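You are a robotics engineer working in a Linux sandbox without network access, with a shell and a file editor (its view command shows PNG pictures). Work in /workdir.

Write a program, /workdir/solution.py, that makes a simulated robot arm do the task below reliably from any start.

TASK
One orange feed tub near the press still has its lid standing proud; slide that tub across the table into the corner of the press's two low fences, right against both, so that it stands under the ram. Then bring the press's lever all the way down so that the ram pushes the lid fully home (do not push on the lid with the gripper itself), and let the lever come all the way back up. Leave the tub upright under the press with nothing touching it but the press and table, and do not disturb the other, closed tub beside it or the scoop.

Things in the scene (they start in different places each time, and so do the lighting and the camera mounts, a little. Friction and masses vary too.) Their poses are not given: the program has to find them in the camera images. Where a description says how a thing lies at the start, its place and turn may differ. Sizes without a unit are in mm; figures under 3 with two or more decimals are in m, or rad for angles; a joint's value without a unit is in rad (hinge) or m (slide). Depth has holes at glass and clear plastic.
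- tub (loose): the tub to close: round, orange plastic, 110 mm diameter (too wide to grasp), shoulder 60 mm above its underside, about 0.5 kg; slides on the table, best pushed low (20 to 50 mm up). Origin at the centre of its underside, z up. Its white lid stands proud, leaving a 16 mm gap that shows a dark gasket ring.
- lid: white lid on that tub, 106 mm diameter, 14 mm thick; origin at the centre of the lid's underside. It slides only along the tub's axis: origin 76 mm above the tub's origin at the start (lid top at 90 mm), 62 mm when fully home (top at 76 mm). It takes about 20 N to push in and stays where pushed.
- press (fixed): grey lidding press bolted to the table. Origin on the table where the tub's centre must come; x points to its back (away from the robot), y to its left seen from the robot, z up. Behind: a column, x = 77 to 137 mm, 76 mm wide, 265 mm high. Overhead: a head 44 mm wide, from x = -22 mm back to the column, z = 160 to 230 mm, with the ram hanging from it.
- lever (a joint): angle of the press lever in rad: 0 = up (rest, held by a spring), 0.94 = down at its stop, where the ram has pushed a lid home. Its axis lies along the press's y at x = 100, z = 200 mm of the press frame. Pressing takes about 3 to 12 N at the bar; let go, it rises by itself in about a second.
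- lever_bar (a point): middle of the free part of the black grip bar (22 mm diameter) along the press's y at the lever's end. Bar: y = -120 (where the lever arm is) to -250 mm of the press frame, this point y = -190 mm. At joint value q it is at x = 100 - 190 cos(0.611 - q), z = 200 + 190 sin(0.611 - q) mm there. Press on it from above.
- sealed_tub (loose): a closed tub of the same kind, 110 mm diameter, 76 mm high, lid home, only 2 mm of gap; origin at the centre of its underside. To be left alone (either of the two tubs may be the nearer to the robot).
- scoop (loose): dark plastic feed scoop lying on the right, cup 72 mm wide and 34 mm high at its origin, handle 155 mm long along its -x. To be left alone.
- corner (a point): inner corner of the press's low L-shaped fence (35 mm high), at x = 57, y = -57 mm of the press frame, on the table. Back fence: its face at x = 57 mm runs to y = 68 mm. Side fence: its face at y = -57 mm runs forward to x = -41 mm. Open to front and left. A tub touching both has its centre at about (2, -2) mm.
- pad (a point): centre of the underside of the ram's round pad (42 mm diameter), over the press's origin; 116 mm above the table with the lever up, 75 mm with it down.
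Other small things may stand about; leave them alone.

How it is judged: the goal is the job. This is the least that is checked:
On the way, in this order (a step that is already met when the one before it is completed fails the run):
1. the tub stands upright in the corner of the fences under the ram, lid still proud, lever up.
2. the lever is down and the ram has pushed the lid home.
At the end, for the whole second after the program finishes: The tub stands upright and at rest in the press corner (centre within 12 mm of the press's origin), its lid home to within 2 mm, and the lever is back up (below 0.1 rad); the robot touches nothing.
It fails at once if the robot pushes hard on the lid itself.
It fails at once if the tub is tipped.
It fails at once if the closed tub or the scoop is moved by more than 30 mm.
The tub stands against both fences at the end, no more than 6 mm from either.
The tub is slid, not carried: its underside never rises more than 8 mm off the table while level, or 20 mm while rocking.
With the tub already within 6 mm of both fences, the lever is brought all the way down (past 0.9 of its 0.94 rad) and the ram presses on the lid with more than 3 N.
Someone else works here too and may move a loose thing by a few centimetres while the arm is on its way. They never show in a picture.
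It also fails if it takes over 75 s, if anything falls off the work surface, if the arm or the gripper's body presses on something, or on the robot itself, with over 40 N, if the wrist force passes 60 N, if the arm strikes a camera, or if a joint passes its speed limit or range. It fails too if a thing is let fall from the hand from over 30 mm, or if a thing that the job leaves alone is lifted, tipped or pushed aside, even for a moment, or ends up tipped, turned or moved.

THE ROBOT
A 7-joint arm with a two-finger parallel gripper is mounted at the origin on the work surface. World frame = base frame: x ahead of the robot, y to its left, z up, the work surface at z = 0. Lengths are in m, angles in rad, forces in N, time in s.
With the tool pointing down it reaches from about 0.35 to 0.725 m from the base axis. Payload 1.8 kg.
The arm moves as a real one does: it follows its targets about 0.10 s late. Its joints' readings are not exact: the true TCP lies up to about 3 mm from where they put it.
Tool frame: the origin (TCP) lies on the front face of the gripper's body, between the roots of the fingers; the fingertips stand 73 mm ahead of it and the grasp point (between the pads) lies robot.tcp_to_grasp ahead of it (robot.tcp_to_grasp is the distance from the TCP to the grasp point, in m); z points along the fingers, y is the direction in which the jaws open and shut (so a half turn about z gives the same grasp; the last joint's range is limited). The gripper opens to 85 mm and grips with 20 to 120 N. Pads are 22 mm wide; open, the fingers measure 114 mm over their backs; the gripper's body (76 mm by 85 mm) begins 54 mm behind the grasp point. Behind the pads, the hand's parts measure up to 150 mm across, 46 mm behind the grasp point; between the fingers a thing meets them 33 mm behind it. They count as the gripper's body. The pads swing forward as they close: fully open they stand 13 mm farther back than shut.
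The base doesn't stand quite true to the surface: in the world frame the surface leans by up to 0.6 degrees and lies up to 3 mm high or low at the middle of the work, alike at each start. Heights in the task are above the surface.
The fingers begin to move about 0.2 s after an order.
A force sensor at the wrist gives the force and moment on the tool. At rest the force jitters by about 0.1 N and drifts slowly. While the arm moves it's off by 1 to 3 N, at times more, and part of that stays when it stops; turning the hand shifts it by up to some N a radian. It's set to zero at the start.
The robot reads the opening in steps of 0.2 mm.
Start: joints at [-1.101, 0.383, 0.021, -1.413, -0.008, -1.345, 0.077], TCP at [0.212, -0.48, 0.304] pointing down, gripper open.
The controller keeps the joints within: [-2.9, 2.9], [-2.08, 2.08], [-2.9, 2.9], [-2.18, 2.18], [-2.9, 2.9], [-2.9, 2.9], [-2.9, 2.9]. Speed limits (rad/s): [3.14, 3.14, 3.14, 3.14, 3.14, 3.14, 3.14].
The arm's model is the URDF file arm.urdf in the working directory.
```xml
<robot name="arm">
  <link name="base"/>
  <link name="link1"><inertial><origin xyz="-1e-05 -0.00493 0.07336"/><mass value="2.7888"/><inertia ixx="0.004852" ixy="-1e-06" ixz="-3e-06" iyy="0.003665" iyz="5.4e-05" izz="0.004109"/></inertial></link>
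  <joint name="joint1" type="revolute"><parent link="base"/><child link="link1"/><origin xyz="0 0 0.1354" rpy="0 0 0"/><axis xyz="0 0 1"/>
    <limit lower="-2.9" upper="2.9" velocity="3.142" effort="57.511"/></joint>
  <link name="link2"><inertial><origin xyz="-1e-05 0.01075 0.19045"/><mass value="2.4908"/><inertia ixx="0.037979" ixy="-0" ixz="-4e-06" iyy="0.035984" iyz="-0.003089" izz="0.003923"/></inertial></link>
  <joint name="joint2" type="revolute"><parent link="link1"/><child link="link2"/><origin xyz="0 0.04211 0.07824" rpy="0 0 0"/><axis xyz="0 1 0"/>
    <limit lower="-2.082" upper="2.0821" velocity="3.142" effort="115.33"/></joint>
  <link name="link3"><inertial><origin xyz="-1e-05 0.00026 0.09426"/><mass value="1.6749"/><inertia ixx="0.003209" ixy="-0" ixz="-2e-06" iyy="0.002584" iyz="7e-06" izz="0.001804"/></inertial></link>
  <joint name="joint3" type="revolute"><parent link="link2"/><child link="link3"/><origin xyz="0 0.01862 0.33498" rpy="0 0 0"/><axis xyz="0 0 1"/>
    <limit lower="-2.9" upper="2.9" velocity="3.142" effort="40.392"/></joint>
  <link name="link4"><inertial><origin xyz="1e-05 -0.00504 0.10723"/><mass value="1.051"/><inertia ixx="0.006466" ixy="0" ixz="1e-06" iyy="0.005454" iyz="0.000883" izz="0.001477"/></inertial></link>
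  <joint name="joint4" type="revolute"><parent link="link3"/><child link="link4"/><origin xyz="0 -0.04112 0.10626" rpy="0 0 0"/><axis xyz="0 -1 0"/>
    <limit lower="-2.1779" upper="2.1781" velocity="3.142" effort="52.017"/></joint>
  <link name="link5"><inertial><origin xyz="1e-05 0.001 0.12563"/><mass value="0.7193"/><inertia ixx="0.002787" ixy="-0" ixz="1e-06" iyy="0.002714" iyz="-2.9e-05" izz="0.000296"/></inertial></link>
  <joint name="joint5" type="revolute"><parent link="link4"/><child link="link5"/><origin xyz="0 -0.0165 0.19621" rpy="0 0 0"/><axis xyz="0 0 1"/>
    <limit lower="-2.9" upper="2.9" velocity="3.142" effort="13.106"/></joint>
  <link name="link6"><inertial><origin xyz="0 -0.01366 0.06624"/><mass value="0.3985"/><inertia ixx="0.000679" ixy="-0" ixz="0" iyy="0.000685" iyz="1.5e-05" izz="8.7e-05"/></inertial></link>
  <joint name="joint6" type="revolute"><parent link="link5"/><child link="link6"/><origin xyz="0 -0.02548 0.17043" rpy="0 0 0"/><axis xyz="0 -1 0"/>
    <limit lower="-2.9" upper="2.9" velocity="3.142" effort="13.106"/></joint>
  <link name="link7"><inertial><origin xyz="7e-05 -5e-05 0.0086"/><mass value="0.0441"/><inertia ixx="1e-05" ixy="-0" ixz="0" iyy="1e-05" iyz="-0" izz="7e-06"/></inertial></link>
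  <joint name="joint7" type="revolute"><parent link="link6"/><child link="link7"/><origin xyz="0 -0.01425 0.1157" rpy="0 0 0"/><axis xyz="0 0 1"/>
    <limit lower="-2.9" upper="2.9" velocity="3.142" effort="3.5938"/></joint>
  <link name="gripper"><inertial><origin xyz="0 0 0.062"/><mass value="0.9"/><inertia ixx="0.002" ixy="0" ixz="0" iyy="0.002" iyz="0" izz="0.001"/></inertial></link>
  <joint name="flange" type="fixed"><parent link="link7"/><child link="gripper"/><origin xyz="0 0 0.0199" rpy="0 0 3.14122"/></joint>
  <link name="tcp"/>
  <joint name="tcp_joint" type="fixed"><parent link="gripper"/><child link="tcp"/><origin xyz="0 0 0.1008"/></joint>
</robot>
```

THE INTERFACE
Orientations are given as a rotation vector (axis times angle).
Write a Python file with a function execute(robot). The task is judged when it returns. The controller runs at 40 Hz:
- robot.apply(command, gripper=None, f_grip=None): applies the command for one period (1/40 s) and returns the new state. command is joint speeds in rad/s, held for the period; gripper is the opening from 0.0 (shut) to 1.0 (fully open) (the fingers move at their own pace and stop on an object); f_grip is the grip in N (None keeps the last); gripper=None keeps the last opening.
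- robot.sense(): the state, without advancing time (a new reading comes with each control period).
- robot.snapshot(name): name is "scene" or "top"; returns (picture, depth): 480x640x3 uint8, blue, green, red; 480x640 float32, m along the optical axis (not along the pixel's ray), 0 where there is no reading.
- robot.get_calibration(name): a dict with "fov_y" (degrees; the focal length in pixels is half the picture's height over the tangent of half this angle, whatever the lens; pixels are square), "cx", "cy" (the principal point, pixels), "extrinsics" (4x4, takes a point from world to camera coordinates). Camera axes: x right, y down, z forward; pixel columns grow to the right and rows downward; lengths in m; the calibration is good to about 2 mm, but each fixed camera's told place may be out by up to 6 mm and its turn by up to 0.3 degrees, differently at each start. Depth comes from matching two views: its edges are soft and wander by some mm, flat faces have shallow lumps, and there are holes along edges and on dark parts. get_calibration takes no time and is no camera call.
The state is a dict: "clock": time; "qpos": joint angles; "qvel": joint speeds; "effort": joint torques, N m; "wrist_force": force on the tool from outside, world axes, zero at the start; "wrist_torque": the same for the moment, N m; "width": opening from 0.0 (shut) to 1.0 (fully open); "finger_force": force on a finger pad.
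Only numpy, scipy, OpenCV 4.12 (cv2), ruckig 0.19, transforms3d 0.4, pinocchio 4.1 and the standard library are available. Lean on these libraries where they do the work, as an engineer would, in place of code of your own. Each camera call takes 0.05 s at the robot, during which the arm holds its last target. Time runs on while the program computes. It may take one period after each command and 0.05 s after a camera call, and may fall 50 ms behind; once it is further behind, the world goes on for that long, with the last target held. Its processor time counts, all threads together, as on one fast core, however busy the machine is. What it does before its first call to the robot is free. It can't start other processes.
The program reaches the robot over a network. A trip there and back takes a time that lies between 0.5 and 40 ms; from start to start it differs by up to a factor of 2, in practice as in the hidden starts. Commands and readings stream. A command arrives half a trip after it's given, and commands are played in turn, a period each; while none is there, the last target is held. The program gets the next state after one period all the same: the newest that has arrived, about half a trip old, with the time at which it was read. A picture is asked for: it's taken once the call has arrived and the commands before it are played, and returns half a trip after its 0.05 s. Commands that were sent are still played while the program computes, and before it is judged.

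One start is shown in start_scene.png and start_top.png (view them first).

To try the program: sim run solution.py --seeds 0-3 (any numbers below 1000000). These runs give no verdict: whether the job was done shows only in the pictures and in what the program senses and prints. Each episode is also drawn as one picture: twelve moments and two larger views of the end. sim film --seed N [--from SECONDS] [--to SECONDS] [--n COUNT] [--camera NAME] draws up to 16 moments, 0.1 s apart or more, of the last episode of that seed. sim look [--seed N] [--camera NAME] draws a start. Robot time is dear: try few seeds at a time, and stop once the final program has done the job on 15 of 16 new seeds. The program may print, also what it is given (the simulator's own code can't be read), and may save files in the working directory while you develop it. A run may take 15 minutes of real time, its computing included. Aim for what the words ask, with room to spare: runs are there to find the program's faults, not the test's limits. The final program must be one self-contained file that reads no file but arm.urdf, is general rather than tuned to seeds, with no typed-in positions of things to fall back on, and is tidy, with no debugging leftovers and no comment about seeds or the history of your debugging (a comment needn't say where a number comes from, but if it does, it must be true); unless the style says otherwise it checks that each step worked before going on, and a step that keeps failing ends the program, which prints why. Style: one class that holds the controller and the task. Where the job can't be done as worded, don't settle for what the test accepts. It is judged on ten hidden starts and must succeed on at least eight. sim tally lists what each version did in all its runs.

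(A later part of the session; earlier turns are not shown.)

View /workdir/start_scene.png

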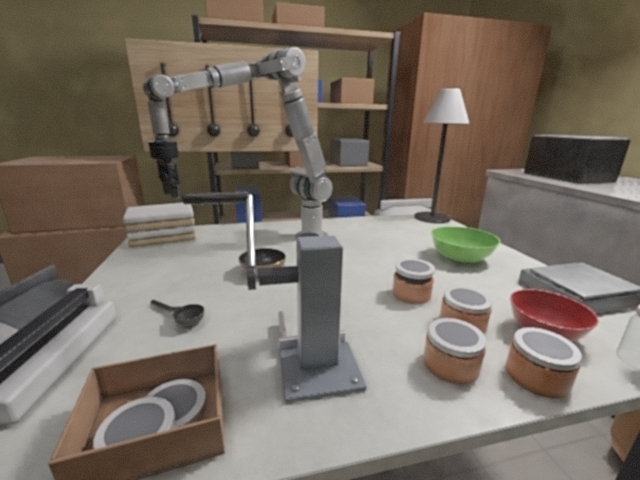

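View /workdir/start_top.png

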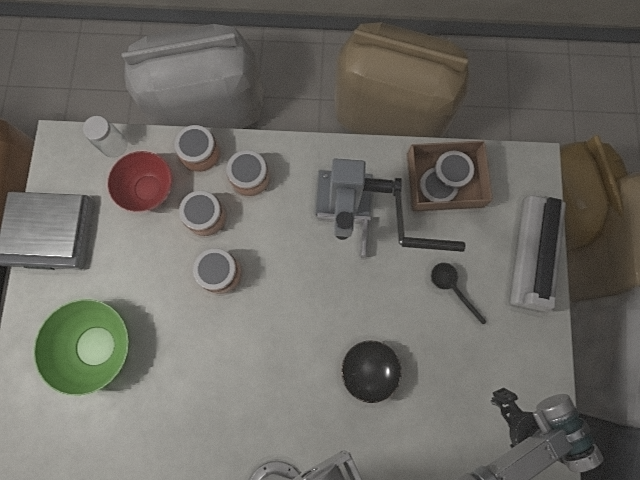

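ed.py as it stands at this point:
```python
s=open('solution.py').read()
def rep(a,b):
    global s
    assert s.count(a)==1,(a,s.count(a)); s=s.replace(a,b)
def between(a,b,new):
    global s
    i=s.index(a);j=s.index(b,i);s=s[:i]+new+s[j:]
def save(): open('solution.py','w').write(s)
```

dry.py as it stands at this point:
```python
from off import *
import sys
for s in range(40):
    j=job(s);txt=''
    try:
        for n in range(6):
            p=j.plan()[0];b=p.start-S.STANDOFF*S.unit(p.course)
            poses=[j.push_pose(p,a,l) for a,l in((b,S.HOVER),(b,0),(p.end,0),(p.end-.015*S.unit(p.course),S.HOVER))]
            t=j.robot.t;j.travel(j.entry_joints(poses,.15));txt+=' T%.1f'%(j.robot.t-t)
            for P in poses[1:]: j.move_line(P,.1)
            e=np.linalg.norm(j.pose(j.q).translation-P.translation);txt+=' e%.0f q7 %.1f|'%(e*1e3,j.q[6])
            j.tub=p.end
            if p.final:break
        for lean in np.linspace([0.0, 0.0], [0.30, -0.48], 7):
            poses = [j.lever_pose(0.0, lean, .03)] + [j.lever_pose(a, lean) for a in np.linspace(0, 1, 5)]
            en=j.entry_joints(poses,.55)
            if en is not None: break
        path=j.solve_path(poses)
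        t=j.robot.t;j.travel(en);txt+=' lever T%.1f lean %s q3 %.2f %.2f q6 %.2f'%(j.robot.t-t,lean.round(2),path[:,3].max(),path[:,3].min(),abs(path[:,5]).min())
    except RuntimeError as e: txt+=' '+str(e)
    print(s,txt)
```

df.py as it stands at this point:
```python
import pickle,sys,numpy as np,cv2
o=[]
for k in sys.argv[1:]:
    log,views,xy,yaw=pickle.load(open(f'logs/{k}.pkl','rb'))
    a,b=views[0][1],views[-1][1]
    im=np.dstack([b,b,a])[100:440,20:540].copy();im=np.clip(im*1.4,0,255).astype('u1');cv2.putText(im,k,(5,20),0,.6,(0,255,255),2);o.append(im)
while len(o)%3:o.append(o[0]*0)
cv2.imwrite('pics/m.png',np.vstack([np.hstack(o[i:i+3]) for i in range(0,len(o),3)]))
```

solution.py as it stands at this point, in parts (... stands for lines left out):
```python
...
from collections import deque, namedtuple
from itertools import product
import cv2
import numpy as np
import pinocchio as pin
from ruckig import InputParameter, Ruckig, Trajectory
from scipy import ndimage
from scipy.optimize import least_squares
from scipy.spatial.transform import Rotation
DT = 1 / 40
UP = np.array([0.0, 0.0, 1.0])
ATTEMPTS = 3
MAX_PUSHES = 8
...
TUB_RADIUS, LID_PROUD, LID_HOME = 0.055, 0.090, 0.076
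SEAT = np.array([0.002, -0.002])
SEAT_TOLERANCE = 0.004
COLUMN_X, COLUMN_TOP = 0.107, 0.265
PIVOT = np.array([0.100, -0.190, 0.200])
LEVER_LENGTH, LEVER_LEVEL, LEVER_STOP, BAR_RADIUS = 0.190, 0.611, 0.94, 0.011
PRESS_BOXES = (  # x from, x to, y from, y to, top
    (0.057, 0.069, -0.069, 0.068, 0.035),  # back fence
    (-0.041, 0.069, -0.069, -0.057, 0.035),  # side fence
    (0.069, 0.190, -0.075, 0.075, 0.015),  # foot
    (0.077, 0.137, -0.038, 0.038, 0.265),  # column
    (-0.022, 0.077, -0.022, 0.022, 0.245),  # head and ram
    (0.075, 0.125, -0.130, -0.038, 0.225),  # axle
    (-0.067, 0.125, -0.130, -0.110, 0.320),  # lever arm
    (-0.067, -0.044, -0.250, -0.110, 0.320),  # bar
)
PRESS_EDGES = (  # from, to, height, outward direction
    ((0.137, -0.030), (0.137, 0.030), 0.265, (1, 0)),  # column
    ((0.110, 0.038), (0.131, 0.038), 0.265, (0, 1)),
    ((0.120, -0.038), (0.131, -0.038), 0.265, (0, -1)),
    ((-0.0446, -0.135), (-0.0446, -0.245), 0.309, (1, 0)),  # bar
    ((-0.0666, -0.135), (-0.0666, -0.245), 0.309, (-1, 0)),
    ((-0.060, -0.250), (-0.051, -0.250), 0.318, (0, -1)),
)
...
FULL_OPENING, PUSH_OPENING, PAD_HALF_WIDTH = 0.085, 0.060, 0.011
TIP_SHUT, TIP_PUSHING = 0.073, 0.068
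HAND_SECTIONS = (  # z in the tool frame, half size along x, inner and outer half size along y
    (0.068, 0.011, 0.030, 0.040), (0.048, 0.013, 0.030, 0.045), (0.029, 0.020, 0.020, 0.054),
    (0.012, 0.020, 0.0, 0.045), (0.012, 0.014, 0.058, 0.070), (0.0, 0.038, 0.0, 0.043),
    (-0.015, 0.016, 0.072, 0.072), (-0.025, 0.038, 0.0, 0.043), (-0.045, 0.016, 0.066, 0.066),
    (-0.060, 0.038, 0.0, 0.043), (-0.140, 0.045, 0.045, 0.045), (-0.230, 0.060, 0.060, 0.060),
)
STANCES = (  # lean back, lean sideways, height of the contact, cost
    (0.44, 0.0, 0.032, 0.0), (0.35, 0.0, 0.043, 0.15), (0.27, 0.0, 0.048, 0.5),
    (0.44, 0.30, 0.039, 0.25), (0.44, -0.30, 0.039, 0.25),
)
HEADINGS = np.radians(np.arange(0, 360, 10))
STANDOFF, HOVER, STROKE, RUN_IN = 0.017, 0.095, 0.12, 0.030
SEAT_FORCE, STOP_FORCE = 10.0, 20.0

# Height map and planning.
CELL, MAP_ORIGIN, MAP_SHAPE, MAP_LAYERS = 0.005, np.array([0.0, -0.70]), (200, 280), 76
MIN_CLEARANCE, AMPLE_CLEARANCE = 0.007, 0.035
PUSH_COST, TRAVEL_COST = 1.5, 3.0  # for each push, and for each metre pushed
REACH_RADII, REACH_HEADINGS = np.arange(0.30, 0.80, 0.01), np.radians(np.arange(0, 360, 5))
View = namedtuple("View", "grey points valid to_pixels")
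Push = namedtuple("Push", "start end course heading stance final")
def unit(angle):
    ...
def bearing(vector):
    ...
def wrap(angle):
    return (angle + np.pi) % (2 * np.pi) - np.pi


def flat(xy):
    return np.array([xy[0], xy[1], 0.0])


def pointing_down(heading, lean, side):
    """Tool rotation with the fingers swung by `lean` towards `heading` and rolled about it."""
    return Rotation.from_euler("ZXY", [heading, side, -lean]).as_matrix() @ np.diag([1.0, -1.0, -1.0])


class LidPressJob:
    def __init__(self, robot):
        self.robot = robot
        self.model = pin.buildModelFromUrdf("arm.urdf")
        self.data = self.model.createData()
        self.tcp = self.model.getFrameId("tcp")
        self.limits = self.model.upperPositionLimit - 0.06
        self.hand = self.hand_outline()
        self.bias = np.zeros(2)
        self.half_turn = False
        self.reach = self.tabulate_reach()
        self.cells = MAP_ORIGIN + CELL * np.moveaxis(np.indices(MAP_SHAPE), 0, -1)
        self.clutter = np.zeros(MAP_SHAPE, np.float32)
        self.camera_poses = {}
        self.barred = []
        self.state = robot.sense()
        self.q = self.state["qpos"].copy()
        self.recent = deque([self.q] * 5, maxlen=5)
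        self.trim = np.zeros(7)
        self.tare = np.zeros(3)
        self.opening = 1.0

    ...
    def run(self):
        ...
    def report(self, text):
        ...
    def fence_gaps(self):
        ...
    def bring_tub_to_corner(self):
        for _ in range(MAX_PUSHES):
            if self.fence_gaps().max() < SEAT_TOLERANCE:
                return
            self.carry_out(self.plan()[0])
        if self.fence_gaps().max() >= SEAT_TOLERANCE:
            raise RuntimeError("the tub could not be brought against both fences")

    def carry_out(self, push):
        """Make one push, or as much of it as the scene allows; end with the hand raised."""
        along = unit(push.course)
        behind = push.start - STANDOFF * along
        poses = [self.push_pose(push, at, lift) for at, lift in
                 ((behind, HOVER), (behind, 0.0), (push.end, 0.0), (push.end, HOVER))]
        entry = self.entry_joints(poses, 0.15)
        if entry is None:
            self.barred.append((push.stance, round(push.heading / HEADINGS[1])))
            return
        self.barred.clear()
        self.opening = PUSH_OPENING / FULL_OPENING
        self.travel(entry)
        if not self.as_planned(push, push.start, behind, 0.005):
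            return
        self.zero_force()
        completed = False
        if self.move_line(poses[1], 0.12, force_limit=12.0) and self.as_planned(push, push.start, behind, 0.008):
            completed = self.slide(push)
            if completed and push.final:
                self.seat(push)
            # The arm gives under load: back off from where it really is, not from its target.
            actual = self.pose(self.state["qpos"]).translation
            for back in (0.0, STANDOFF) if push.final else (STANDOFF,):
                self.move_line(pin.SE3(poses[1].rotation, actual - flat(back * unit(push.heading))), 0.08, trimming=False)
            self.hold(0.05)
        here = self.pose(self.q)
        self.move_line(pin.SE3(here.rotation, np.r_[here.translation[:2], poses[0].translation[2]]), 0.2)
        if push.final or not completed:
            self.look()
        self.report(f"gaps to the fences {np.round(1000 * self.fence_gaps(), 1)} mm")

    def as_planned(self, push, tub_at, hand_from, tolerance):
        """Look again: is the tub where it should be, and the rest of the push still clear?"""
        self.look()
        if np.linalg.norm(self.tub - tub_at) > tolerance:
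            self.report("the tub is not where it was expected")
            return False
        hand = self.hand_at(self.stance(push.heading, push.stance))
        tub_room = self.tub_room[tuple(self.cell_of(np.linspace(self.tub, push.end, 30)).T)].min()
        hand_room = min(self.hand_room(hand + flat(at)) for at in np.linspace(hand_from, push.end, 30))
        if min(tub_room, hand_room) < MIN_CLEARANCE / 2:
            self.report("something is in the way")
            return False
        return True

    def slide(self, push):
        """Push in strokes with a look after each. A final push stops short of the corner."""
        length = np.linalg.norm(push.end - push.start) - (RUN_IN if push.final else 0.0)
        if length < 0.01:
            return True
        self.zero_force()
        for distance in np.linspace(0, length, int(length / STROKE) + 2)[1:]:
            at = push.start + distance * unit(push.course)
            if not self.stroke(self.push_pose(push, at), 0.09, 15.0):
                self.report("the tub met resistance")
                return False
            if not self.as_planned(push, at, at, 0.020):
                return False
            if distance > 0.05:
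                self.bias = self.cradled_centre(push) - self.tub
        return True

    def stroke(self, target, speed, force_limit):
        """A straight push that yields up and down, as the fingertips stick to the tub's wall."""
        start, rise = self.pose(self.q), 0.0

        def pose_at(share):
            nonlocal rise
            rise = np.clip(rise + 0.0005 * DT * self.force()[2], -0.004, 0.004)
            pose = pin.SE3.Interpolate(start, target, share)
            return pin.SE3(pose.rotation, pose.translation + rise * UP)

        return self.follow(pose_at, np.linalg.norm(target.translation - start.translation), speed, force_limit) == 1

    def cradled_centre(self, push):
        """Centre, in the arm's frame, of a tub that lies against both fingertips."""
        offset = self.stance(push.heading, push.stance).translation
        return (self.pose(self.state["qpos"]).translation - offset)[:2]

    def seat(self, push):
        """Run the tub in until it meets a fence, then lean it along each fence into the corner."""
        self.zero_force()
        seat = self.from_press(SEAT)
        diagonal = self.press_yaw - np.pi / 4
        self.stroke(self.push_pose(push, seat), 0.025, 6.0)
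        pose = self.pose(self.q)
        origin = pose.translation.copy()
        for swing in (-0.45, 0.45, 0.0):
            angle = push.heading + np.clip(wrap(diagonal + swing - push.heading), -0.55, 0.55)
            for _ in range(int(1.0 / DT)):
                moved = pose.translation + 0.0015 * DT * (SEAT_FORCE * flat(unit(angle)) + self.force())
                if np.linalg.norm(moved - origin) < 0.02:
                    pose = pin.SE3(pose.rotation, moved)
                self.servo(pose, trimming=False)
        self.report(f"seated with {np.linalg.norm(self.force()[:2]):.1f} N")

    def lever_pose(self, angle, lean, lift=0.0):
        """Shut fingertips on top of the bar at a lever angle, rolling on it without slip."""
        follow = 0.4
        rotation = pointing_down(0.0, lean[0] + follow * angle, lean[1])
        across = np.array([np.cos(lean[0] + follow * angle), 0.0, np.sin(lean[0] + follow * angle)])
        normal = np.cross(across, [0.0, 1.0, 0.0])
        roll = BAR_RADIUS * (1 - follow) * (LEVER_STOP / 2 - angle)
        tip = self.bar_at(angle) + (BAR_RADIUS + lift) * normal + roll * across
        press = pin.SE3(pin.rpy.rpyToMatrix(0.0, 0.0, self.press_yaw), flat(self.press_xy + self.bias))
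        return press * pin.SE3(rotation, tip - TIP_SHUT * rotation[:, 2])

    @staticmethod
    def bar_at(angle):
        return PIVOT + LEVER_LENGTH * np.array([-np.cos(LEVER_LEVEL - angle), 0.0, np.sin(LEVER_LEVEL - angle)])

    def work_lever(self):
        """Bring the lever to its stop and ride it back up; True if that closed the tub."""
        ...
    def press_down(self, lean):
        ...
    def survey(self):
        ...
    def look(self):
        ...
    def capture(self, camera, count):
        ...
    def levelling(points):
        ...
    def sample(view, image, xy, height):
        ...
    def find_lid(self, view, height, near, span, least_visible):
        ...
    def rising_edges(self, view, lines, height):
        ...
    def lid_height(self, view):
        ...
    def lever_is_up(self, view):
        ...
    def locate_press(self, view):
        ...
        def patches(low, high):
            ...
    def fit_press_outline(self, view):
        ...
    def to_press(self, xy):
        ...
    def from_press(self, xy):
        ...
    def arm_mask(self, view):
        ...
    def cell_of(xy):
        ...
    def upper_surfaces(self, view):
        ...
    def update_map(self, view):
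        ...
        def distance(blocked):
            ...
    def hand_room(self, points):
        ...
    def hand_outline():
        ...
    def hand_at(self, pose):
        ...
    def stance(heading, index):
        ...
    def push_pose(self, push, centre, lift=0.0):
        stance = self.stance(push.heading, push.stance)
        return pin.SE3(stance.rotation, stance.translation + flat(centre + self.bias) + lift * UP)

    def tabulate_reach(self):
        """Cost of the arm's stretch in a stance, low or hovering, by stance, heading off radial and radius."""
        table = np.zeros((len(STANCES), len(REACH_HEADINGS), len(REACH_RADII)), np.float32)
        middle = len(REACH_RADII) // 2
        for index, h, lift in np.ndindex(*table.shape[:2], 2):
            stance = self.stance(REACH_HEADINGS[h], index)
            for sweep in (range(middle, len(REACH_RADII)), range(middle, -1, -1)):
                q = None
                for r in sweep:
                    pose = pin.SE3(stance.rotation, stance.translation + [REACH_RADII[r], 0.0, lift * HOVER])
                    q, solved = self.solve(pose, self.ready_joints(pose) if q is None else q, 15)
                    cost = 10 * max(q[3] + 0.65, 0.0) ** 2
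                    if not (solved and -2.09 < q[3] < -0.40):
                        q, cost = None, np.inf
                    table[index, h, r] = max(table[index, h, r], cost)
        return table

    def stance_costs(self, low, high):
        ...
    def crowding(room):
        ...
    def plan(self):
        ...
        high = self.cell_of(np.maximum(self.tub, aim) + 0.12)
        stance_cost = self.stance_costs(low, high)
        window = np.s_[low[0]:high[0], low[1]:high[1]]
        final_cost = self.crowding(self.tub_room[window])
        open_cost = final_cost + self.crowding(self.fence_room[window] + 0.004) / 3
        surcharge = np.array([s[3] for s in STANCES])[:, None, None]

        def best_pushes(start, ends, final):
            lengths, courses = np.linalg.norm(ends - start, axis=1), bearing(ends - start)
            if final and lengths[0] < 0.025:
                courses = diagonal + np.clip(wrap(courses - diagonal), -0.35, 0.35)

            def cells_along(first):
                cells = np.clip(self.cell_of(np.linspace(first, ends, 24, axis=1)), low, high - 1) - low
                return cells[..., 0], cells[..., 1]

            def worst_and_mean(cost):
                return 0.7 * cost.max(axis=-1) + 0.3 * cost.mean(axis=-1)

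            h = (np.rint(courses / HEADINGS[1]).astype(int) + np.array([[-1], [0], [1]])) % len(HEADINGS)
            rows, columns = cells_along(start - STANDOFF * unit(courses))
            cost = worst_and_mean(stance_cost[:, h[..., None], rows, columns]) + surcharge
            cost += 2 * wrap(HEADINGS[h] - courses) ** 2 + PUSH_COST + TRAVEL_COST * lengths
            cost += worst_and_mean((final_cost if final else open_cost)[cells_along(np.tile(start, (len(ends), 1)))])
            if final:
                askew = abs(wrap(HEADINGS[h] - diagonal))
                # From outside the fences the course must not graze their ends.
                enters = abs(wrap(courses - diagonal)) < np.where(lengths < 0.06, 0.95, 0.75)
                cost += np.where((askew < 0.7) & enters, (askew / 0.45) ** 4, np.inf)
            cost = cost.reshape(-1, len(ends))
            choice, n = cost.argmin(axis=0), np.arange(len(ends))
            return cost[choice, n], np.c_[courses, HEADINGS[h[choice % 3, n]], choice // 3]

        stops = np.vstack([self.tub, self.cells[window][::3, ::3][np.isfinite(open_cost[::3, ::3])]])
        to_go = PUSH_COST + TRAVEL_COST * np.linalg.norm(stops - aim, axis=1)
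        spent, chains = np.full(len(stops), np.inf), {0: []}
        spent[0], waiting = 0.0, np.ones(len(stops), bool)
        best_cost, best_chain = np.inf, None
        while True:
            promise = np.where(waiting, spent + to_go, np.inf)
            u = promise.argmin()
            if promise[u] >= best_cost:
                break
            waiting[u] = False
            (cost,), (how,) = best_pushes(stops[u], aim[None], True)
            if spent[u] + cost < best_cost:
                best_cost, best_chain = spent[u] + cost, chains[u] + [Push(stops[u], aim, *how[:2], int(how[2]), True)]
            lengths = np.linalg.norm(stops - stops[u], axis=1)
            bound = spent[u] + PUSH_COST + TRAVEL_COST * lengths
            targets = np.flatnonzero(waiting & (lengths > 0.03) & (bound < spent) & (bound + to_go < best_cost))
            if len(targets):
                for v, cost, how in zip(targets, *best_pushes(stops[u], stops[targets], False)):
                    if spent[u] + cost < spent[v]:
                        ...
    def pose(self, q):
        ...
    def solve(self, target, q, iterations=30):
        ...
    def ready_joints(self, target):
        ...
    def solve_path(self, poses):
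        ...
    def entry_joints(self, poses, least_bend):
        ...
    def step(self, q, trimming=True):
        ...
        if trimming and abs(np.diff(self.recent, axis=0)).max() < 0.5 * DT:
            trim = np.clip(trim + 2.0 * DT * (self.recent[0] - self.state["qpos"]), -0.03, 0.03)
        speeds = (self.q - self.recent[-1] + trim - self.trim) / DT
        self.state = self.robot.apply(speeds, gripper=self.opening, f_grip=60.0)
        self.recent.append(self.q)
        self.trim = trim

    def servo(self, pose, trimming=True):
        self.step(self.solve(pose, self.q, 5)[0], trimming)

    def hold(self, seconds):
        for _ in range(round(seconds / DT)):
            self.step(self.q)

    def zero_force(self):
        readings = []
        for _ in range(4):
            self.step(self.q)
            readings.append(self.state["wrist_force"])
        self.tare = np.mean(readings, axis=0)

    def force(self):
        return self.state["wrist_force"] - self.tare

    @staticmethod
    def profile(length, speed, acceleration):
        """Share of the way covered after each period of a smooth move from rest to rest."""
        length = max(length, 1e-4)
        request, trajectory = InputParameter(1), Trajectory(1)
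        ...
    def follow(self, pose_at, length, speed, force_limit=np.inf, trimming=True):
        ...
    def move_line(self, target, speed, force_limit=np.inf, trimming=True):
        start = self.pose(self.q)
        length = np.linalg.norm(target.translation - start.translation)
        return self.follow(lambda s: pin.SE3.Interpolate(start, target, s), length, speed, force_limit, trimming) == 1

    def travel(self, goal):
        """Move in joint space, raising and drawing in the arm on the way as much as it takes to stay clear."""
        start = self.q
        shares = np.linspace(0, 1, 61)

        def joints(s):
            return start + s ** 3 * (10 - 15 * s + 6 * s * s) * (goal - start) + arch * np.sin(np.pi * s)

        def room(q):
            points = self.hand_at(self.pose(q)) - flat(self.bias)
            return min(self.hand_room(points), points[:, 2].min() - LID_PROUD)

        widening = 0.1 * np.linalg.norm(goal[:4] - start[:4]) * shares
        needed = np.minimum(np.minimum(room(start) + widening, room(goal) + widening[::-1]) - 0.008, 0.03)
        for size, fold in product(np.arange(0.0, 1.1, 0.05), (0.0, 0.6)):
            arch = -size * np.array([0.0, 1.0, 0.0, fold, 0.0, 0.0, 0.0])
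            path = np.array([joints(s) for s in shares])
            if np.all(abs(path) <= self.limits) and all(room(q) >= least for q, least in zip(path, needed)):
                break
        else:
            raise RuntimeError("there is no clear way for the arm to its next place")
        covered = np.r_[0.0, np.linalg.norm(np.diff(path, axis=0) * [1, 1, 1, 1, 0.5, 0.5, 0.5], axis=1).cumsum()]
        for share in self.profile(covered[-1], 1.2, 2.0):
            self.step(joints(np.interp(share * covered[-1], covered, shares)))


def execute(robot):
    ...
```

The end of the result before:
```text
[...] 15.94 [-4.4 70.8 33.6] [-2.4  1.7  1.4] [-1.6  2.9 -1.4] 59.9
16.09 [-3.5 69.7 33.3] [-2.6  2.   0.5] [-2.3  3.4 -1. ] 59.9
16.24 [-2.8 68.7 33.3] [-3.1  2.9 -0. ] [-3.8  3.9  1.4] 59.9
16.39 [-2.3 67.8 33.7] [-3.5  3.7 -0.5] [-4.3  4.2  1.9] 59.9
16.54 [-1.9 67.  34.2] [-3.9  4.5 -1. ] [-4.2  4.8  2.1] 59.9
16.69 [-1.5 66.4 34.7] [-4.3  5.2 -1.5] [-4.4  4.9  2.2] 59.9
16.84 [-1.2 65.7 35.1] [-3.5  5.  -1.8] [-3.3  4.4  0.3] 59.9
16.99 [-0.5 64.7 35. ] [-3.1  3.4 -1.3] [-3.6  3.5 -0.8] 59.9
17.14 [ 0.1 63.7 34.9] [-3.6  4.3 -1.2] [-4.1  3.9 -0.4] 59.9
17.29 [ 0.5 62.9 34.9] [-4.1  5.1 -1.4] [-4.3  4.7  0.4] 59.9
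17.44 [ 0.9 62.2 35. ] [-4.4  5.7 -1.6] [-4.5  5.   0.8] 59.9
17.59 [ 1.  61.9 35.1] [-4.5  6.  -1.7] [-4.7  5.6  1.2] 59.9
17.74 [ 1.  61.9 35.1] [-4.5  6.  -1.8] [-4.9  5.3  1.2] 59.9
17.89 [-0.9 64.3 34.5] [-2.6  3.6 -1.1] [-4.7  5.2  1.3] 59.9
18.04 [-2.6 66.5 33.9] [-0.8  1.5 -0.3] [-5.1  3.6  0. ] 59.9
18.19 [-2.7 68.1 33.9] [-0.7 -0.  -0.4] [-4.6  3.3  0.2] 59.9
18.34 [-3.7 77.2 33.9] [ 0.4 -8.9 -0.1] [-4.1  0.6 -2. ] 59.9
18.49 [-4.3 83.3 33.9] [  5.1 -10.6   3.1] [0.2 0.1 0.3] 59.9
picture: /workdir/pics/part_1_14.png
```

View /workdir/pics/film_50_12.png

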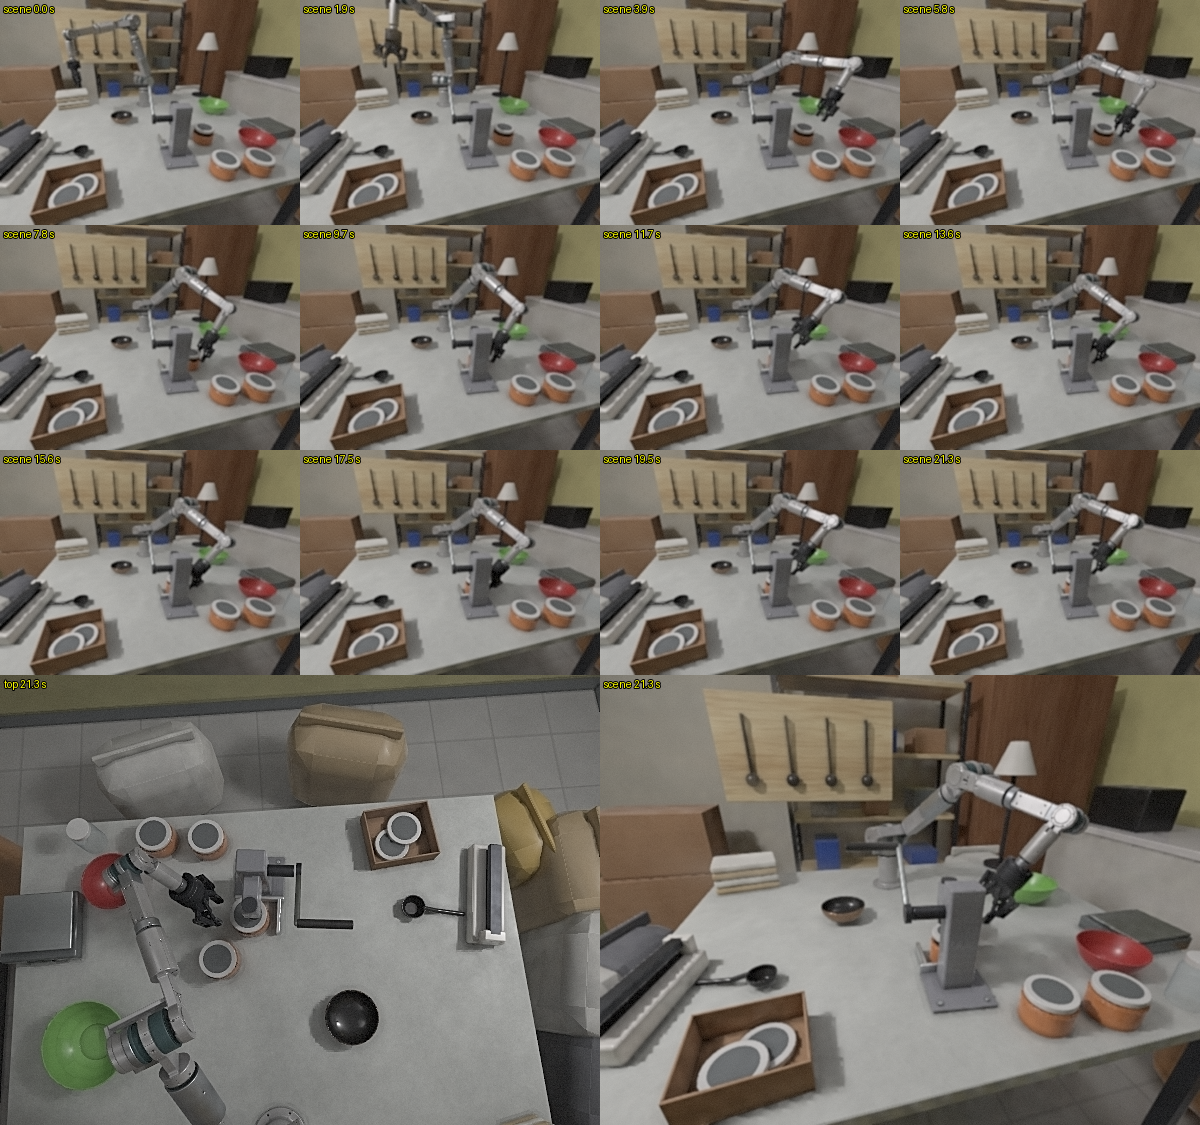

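```bash
cd /workdir; cat > de.py <<'E'
import pickle,sys,glob,numpy as np,pinocchio as pin
m=pin.buildModelFromUrdf('arm.urdf');d=m.createData();f=m.getFrameId('tcp')
def fk(q): pin.framesForwardKinematics(m,d,q);return d.oMf[f].act(np.array([0,0,.07]))
for k in sys.argv[1:]:
    log=pickle.load(open(f'logs/{k}.pkl','rb'))[0]
    C=np.array([fk(l[1]) for l in log]);M=np.array([fk(l[2]) for l in log]);e=np.linalg.norm((C-M)[:,:2],axis=1)*1e3
    dn=np.r_[False,np.diff(C[:,2])<-.0005]&(M[:,2]<.1);up=np.r_[False,np.diff(C[:,2])>.0005]&(M[:,2]<.1)
    low=(C[:,2]<.06);F=np.array([l[3]-l[4] for l in log])
    print(k,'descent err %.1f  lift err %.1f'%(e[dn].max(),e[up].max()),'Fz low %.1f %.1f'%(F[low,2].min(),F[low,2].max()),'F descent %.1f lift %.1f'%(np.linalg.norm(F[dn],axis=1).max(),np.linalg.norm(F[up],axis=1).max()), 'zmin %.0f'%(M[:,2].min()*1e3))
E
python3 de.py $(ls logs | sed 's/.pkl//')
python3 - <<'E'
from ed import *
between("    def carry_out(self","    def as_planned",'''    def carry_out(self, push):
        """Make one push, or as much of it as the scene allows; end with the hand raised."""
        behind = push.start - STANDOFF * unit(push.course)
        poses = [self.push_pose(push, at, lift) for at, lift in
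                 ((behind, HOVER), (behind, 0.0), (push.end, 0.0), (push.end, HOVER))]
        entry = self.entry_joints(poses, 0.15)
        if entry is None:
            self.barred.append((push.stance, round(push.heading / HEADINGS[1])))
            return
        self.barred.clear()
        self.opening = PUSH_OPENING / FULL_OPENING
        self.travel(entry)
        if not self.as_planned(push, push.start, behind, 0.005):
            return
        self.zero_force()
        completed = False
        if self.move_line(poses[1], 0.12, force_limit=12.0) and self.as_planned(push, push.start, behind, 0.008):
            self.zero_force()
            self.yielding = True
            completed = self.slide(push)
            if completed and push.final:
                self.seat(push)
            self.release(push)
        self.move_line(shifted(self.target, (poses[0].translation[2] - self.target.translation[2]) * UP), 0.16)
        if push.final or not completed:
            self.look()
        self.report(f"gaps to the fences {np.round(1000 * self.fence_gaps(), 1)} mm")

''')
between("    def slide(self","    def cradled_centre",'''    def slide(self, push):
        """Push in strokes with a look after each. A final push stops short of the corner."""
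        length = np.linalg.norm(push.end - push.start) - (RUN_IN if push.final else 0.0)
        if length < 0.015:
            return True
        for distance in np.linspace(0, length, int(length / STROKE) + 2)[1:]:
            at = push.start + distance * unit(push.course)
            if not self.move_line(self.push_pose(push, at), 0.08, force_limit=16.0):
                self.report("the tub met resistance")
                return False
            if not self.as_planned(push, at, at, 0.020):
                return False
            if distance > 0.035:
                self.bias = self.cradled_centre(push) - self.tub
        return True

''')
between("    def seat(self","    def lever_pose",'''    def seat(self, push):
        """Run the tub in until it meets a fence, then lean it along each fence into the corner."""
        goal = self.push_pose(push, self.from_press(SEAT))
        self.move_line(goal, 0.03, force_limit=9.0)
        diagonal = self.press_yaw - np.pi / 4
        first = np.copysign(0.45, wrap(push.course - diagonal))
        for swing in (first, -first, 0.0):
            angle = push.heading + np.clip(wrap(diagonal + swing - push.heading), -0.55, 0.55)
            steady = 0.0
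            for _ in range(int(1.8 / DT)):
                shortfall = SEAT_FORCE * unit(angle) + self.force()[:2]
                moved = shifted(self.target, flat(0.002 * DT * shortfall))
                beyond = (moved.translation - goal.translation)[:2] @ unit(angle)
                self.servo(moved if beyond < 0.03 else self.target, trimming=False)
                steady = steady + DT if np.linalg.norm(shortfall) < 2.5 else 0.0
                if steady > 0.25:
                    break
        self.report(f"leaned the tub into the corner with {np.linalg.norm(self.force()[:2]):.1f} N")

    def release(self, push):
        """Back off from the tub. The arm gives under load, so start from where it really is."""
        self.target = shifted(self.target, self.rise * UP)
        self.yielding, self.rise = False, 0.0
        actual = pin.SE3(self.target.rotation, self.pose(self.state["qpos"]).translation)
        for back in (0.0, STANDOFF) if push.final else (STANDOFF,):
            self.move_line(shifted(actual, flat(-back * unit(push.heading))), 0.08, trimming=False)
        self.hold(0.05)

''')
between("    def servo(self","    def zero_force",'''    def servo(self, pose, trimming=True):
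        """Aim at a tool pose for one period.

        The fingertips stick to the tub's wall and would wedge it against the table, so while
        `yielding` the hand floats up and down a little to keep its weight off the tub.
        """
        self.target = pose
        if self.yielding:
            climb = np.clip(0.001 * (self.force()[2] + 0.7), -0.002, 0.010)
            self.rise = np.clip(self.rise + climb * DT, -0.003, 0.006)
        self.step(self.solve(shifted(pose, self.rise * UP), self.q, 5)[0], trimming)

    def hold(self, seconds):
        for _ in range(round(seconds / DT)):
            self.servo(self.target)

''')
rep("            self.step(self.q)\n            readings","            self.hold(DT)\n            readings")
rep("        start = self.pose(self.q)\n        length = np.linalg.norm(target","        start = self.target\n        length = np.linalg.norm(target")
rep("            self.step(joints(np.interp(share * covered[-1], covered, shares)))\n","""            self.step(joints(np.interp(share * covered[-1], covered, shares)))
        self.target = self.pose(goal)
        self.hold(0.2)
""")
rep("        self.tare = np.zeros(3)\n","        self.target = self.pose(self.q)\n        self.yielding, self.rise = False, 0.0\n        self.tare = np.zeros(3)\n")
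rep("def pointing_down(",'''def shifted(pose, offset):
    return pin.SE3(pose.rotation, pose.translation + offset)


def pointing_down(''')
rep("""        stance = self.stance(push.heading, push.stance)
        return pin.SE3(stance.rotation, stance.translation + flat(centre + self.bias) + lift * UP)
""","""        return shifted(self.stance(push.heading, push.stance), flat(centre + self.bias) + lift * UP)
""")
rep("pose = pin.SE3(stance.rotation, stance.translation + [REACH_RADII[r], 0.0, lift * HOVER])","pose = shifted(stance, [REACH_RADII[r], 0.0, lift * HOVER])")
rep("SEAT_FORCE, STOP_FORCE = 10.0","SEAT_FORCE, STOP_FORCE = 12.0")
between("        def best_pushes(","            def cells_along",'''        def best_pushes(start, ends, courses, final):
            """For each end the least cost, and the course, heading and stance that give it."""
            lengths = np.linalg.norm(ends - start, axis=1)

''')
between("            (cost,), (how,) =","            lengths = np.linalg.norm(stops - stops[u]",'''            way = aim - stops[u]
            # Close to the corner the fences guide the tub, so any course will do that passes near it.
            courses = diagonal + np.linspace(-0.7, 0.7, 9) if np.linalg.norm(way) < RUN_IN else bearing(way[None])
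            costs, hows = best_pushes(stops[u], np.tile(aim, (len(courses), 1)), courses, True)
            costs += spent[u] + (unit(courses + np.pi / 2) @ way / 0.01) ** 2
            if costs.min() < best_cost:
                how = hows[costs.argmin()]
                best_cost, best_chain = costs.min(), chains[u] + [Push(stops[u], aim, *how[:2], int(how[2]), True)]
''')
rep("""                for v, cost, how in zip(targets, *best_pushes(stops[u], stops[targets], False)):
""","""                ends = stops[targets]
                for v, cost, how in zip(targets, *best_pushes(stops[u], ends, bearing(ends - stops[u]), False)):
""")
save()
E
python3 dry.py | grep -v lever;cat solution.py tail.txt > dbg.py; sim run dbg.py --seeds 12,14 | tee out.txt; python3 de.py $(grep KEY out.txt | awk '{print $2}')
```

```text
0.597_0.032 descent err 1.0  lift err 6.7 Fz low -2.3 3.5 F descent 1.6 lift 1.9 zmin 30
0.598_0.017 descent err 6.5  lift err 12.8 Fz low -2.7 7.4 F descent 9.5 lift 3.4 zmin 28
0.605_-0.082 descent err 8.3  lift err 5.8 Fz low -2.8 6.4 F descent 9.5 lift 5.1 zmin 24
0.610_-0.141 descent err 7.3  lift err 4.2 Fz low -2.6 5.4 F descent 9.4 lift 3.8 zmin 24
0.618_-0.059 descent err 5.0  lift err 8.7 Fz low -2.5 6.1 F descent 1.6 lift 3.2 zmin 26
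0.620_-0.056 descent err 7.0  lift err 3.6 Fz low -2.5 7.4 F descent 9.7 lift 2.6 zmin 23
0.642_-0.057 descent err 2.2  lift err 8.9 Fz low -2.3 4.4 F descent 1.7 lift 1.8 zmin 24
0.653_-0.059 descent err 4.9  lift err 7.7 Fz low -3.3 12.6 F descent 9.6 lift 4.3 zmin 21
0.655_-0.049 descent err 1.5  lift err 7.4 Fz low -3.3 6.5 F descent 1.7 lift 6.1 zmin 24
seed 12: ran (32.81 s, 1.64 s of it while the program computed)
  peaks (forces smoothed over 0.04 s; joint_speed as a share of its limit): {'wrist_N': 21.09, 'joint_speed': 0.49}
  printed:
      0.0 s  plan c-94 h-94 s2 L159 | c-85 h-84 s4 L21
      3.9 s     look tub(press) [  7.6 181.7] bias [ 0.5 -2.6] F [ 0.1  0.5 -0.3]
      5.6 s     look tub(press) [  7.6 181.7] bias [ 0.5 -2.6] F [ 0.1 -0.1  0.1]
      7.5 s     look tub(press) [  3.  106.3] bias [ 0.5 -2.6] F [ 0.2  3.1 -0.9]
      9.3 s     look tub(press) [-4.2 18.9] bias [-0.1 -8.5] F [ 0.6  3.  -1.1]
     10.9 s  gaps to the fences [ 6.2 20.9] mm
     10.9 s  plan c-85 h-84 s4 L17
     12.4 s     look tub(press) [-4.1 18.8] bias [ 1.1 -8.4] F [ 0.  -0.  -0.2]
     14.1 s     look tub(press) [-4.1 18.8] bias [ 1.1 -8.4] F [ 0.5 -0.2  0. ]
     18.4 s  leaned the tub into the corner with 11.3 N
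     20.6 s     look tub(press) [ 2.3 -1.2] bias [ 1.1 -8.4] F [-0.1  0.8 -0.6]
     20.6 s  gaps to the fences [-0.3  0.8] mm
     23.2 s     look tub(press) [ 2.3 -1.3] bias [ 1.1 -8.4] F [-0.4 -0.4  0. ]
     28.4 s     bottom (np.float64(0.9538391784920229), np.True_) lean [0. 0.] tip [ -87.8 -191.   148.5] F [-10.7   3.3  17.6]
     31.3 s     look tub(press) [ 2.4 -1.2] bias [ 1.1 -8.4] F [ 0.4  0.1 -0.3]
     31.3 s  lever stopped at 0.95 rad, lid top at 75.6 mm
     31.3 s  done: the lid is home and the lever is back up
    KEY 0.597_0.032
seed 14: ran (29.89 s, 1.12 s of it while the program computed)
  peaks (forces smoothed over 0.04 s; joint_speed as a share of its limit): {'wrist_N': 23.27, 'joint_speed': 0.41}
  printed:
      0.0 s  plan c-68 h-56 s0 L248
      3.4 s     look tub(press) [-93.3 232.2] bias [-1.2  0.9] F [ 0.   0.2 -0. ]
      5.1 s     look tub(press) [-93.2 232.2] bias [-1.2  0.9] F [-0.1  0.1  0.1]
      7.5 s     look tub(press) [-59.5 141.7] bias [-1.2  0.9] F [-3.2  3.9  4.1]
      9.6 s     look tub(press) [-12.4  31.1] bias [ 5.8 -8.6] F [-1.8  2.9  0.5]
     15.1 s  leaned the tub into the corner with 12.6 N
     17.3 s     look tub(press) [ 3.5 -1. ] bias [ 5.2 -8.9] F [ 0.1  0.1 -0.2]
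     17.3 s  gaps to the fences [-1.5  1. ] mm
     20.3 s     look tub(press) [ 3.3 -1. ] bias [ 5.2 -8.9] F [ 0.1 -0.1 -0.2]
     25.6 s     bottom (np.float64(0.9460474611680181), np.True_) lean [ 0.1  -0.16] tip [ -88.3 -189.9  150. ] F [-14.    7.2  16.4]
     28.4 s     look tub(press) [ 3.6 -0.9] bias [ 5.2 -8.9] F [-0.2  0.2  0.4]
     28.4 s  lever stopped at 0.95 rad, lid top at 75.9 mm
     28.4 s  done: the lid is home and the lever is back up
    KEY 0.653_-0.059
seed 12 drawn, picture: /workdir/pics/film_52_12.png
seed 14 drawn, picture: /workdir/pics/film_52_14.png
2 run
0.597_0.032 descent err 1.0  lift err 8.9 Fz low -4.4 2.0 F descent 1.2 lift 2.5 zmin 30
0.653_-0.059 descent err 5.7  lift err 5.8 Fz low -3.7 8.4 F descent 13.3 lift 1.7 zmin 24
```

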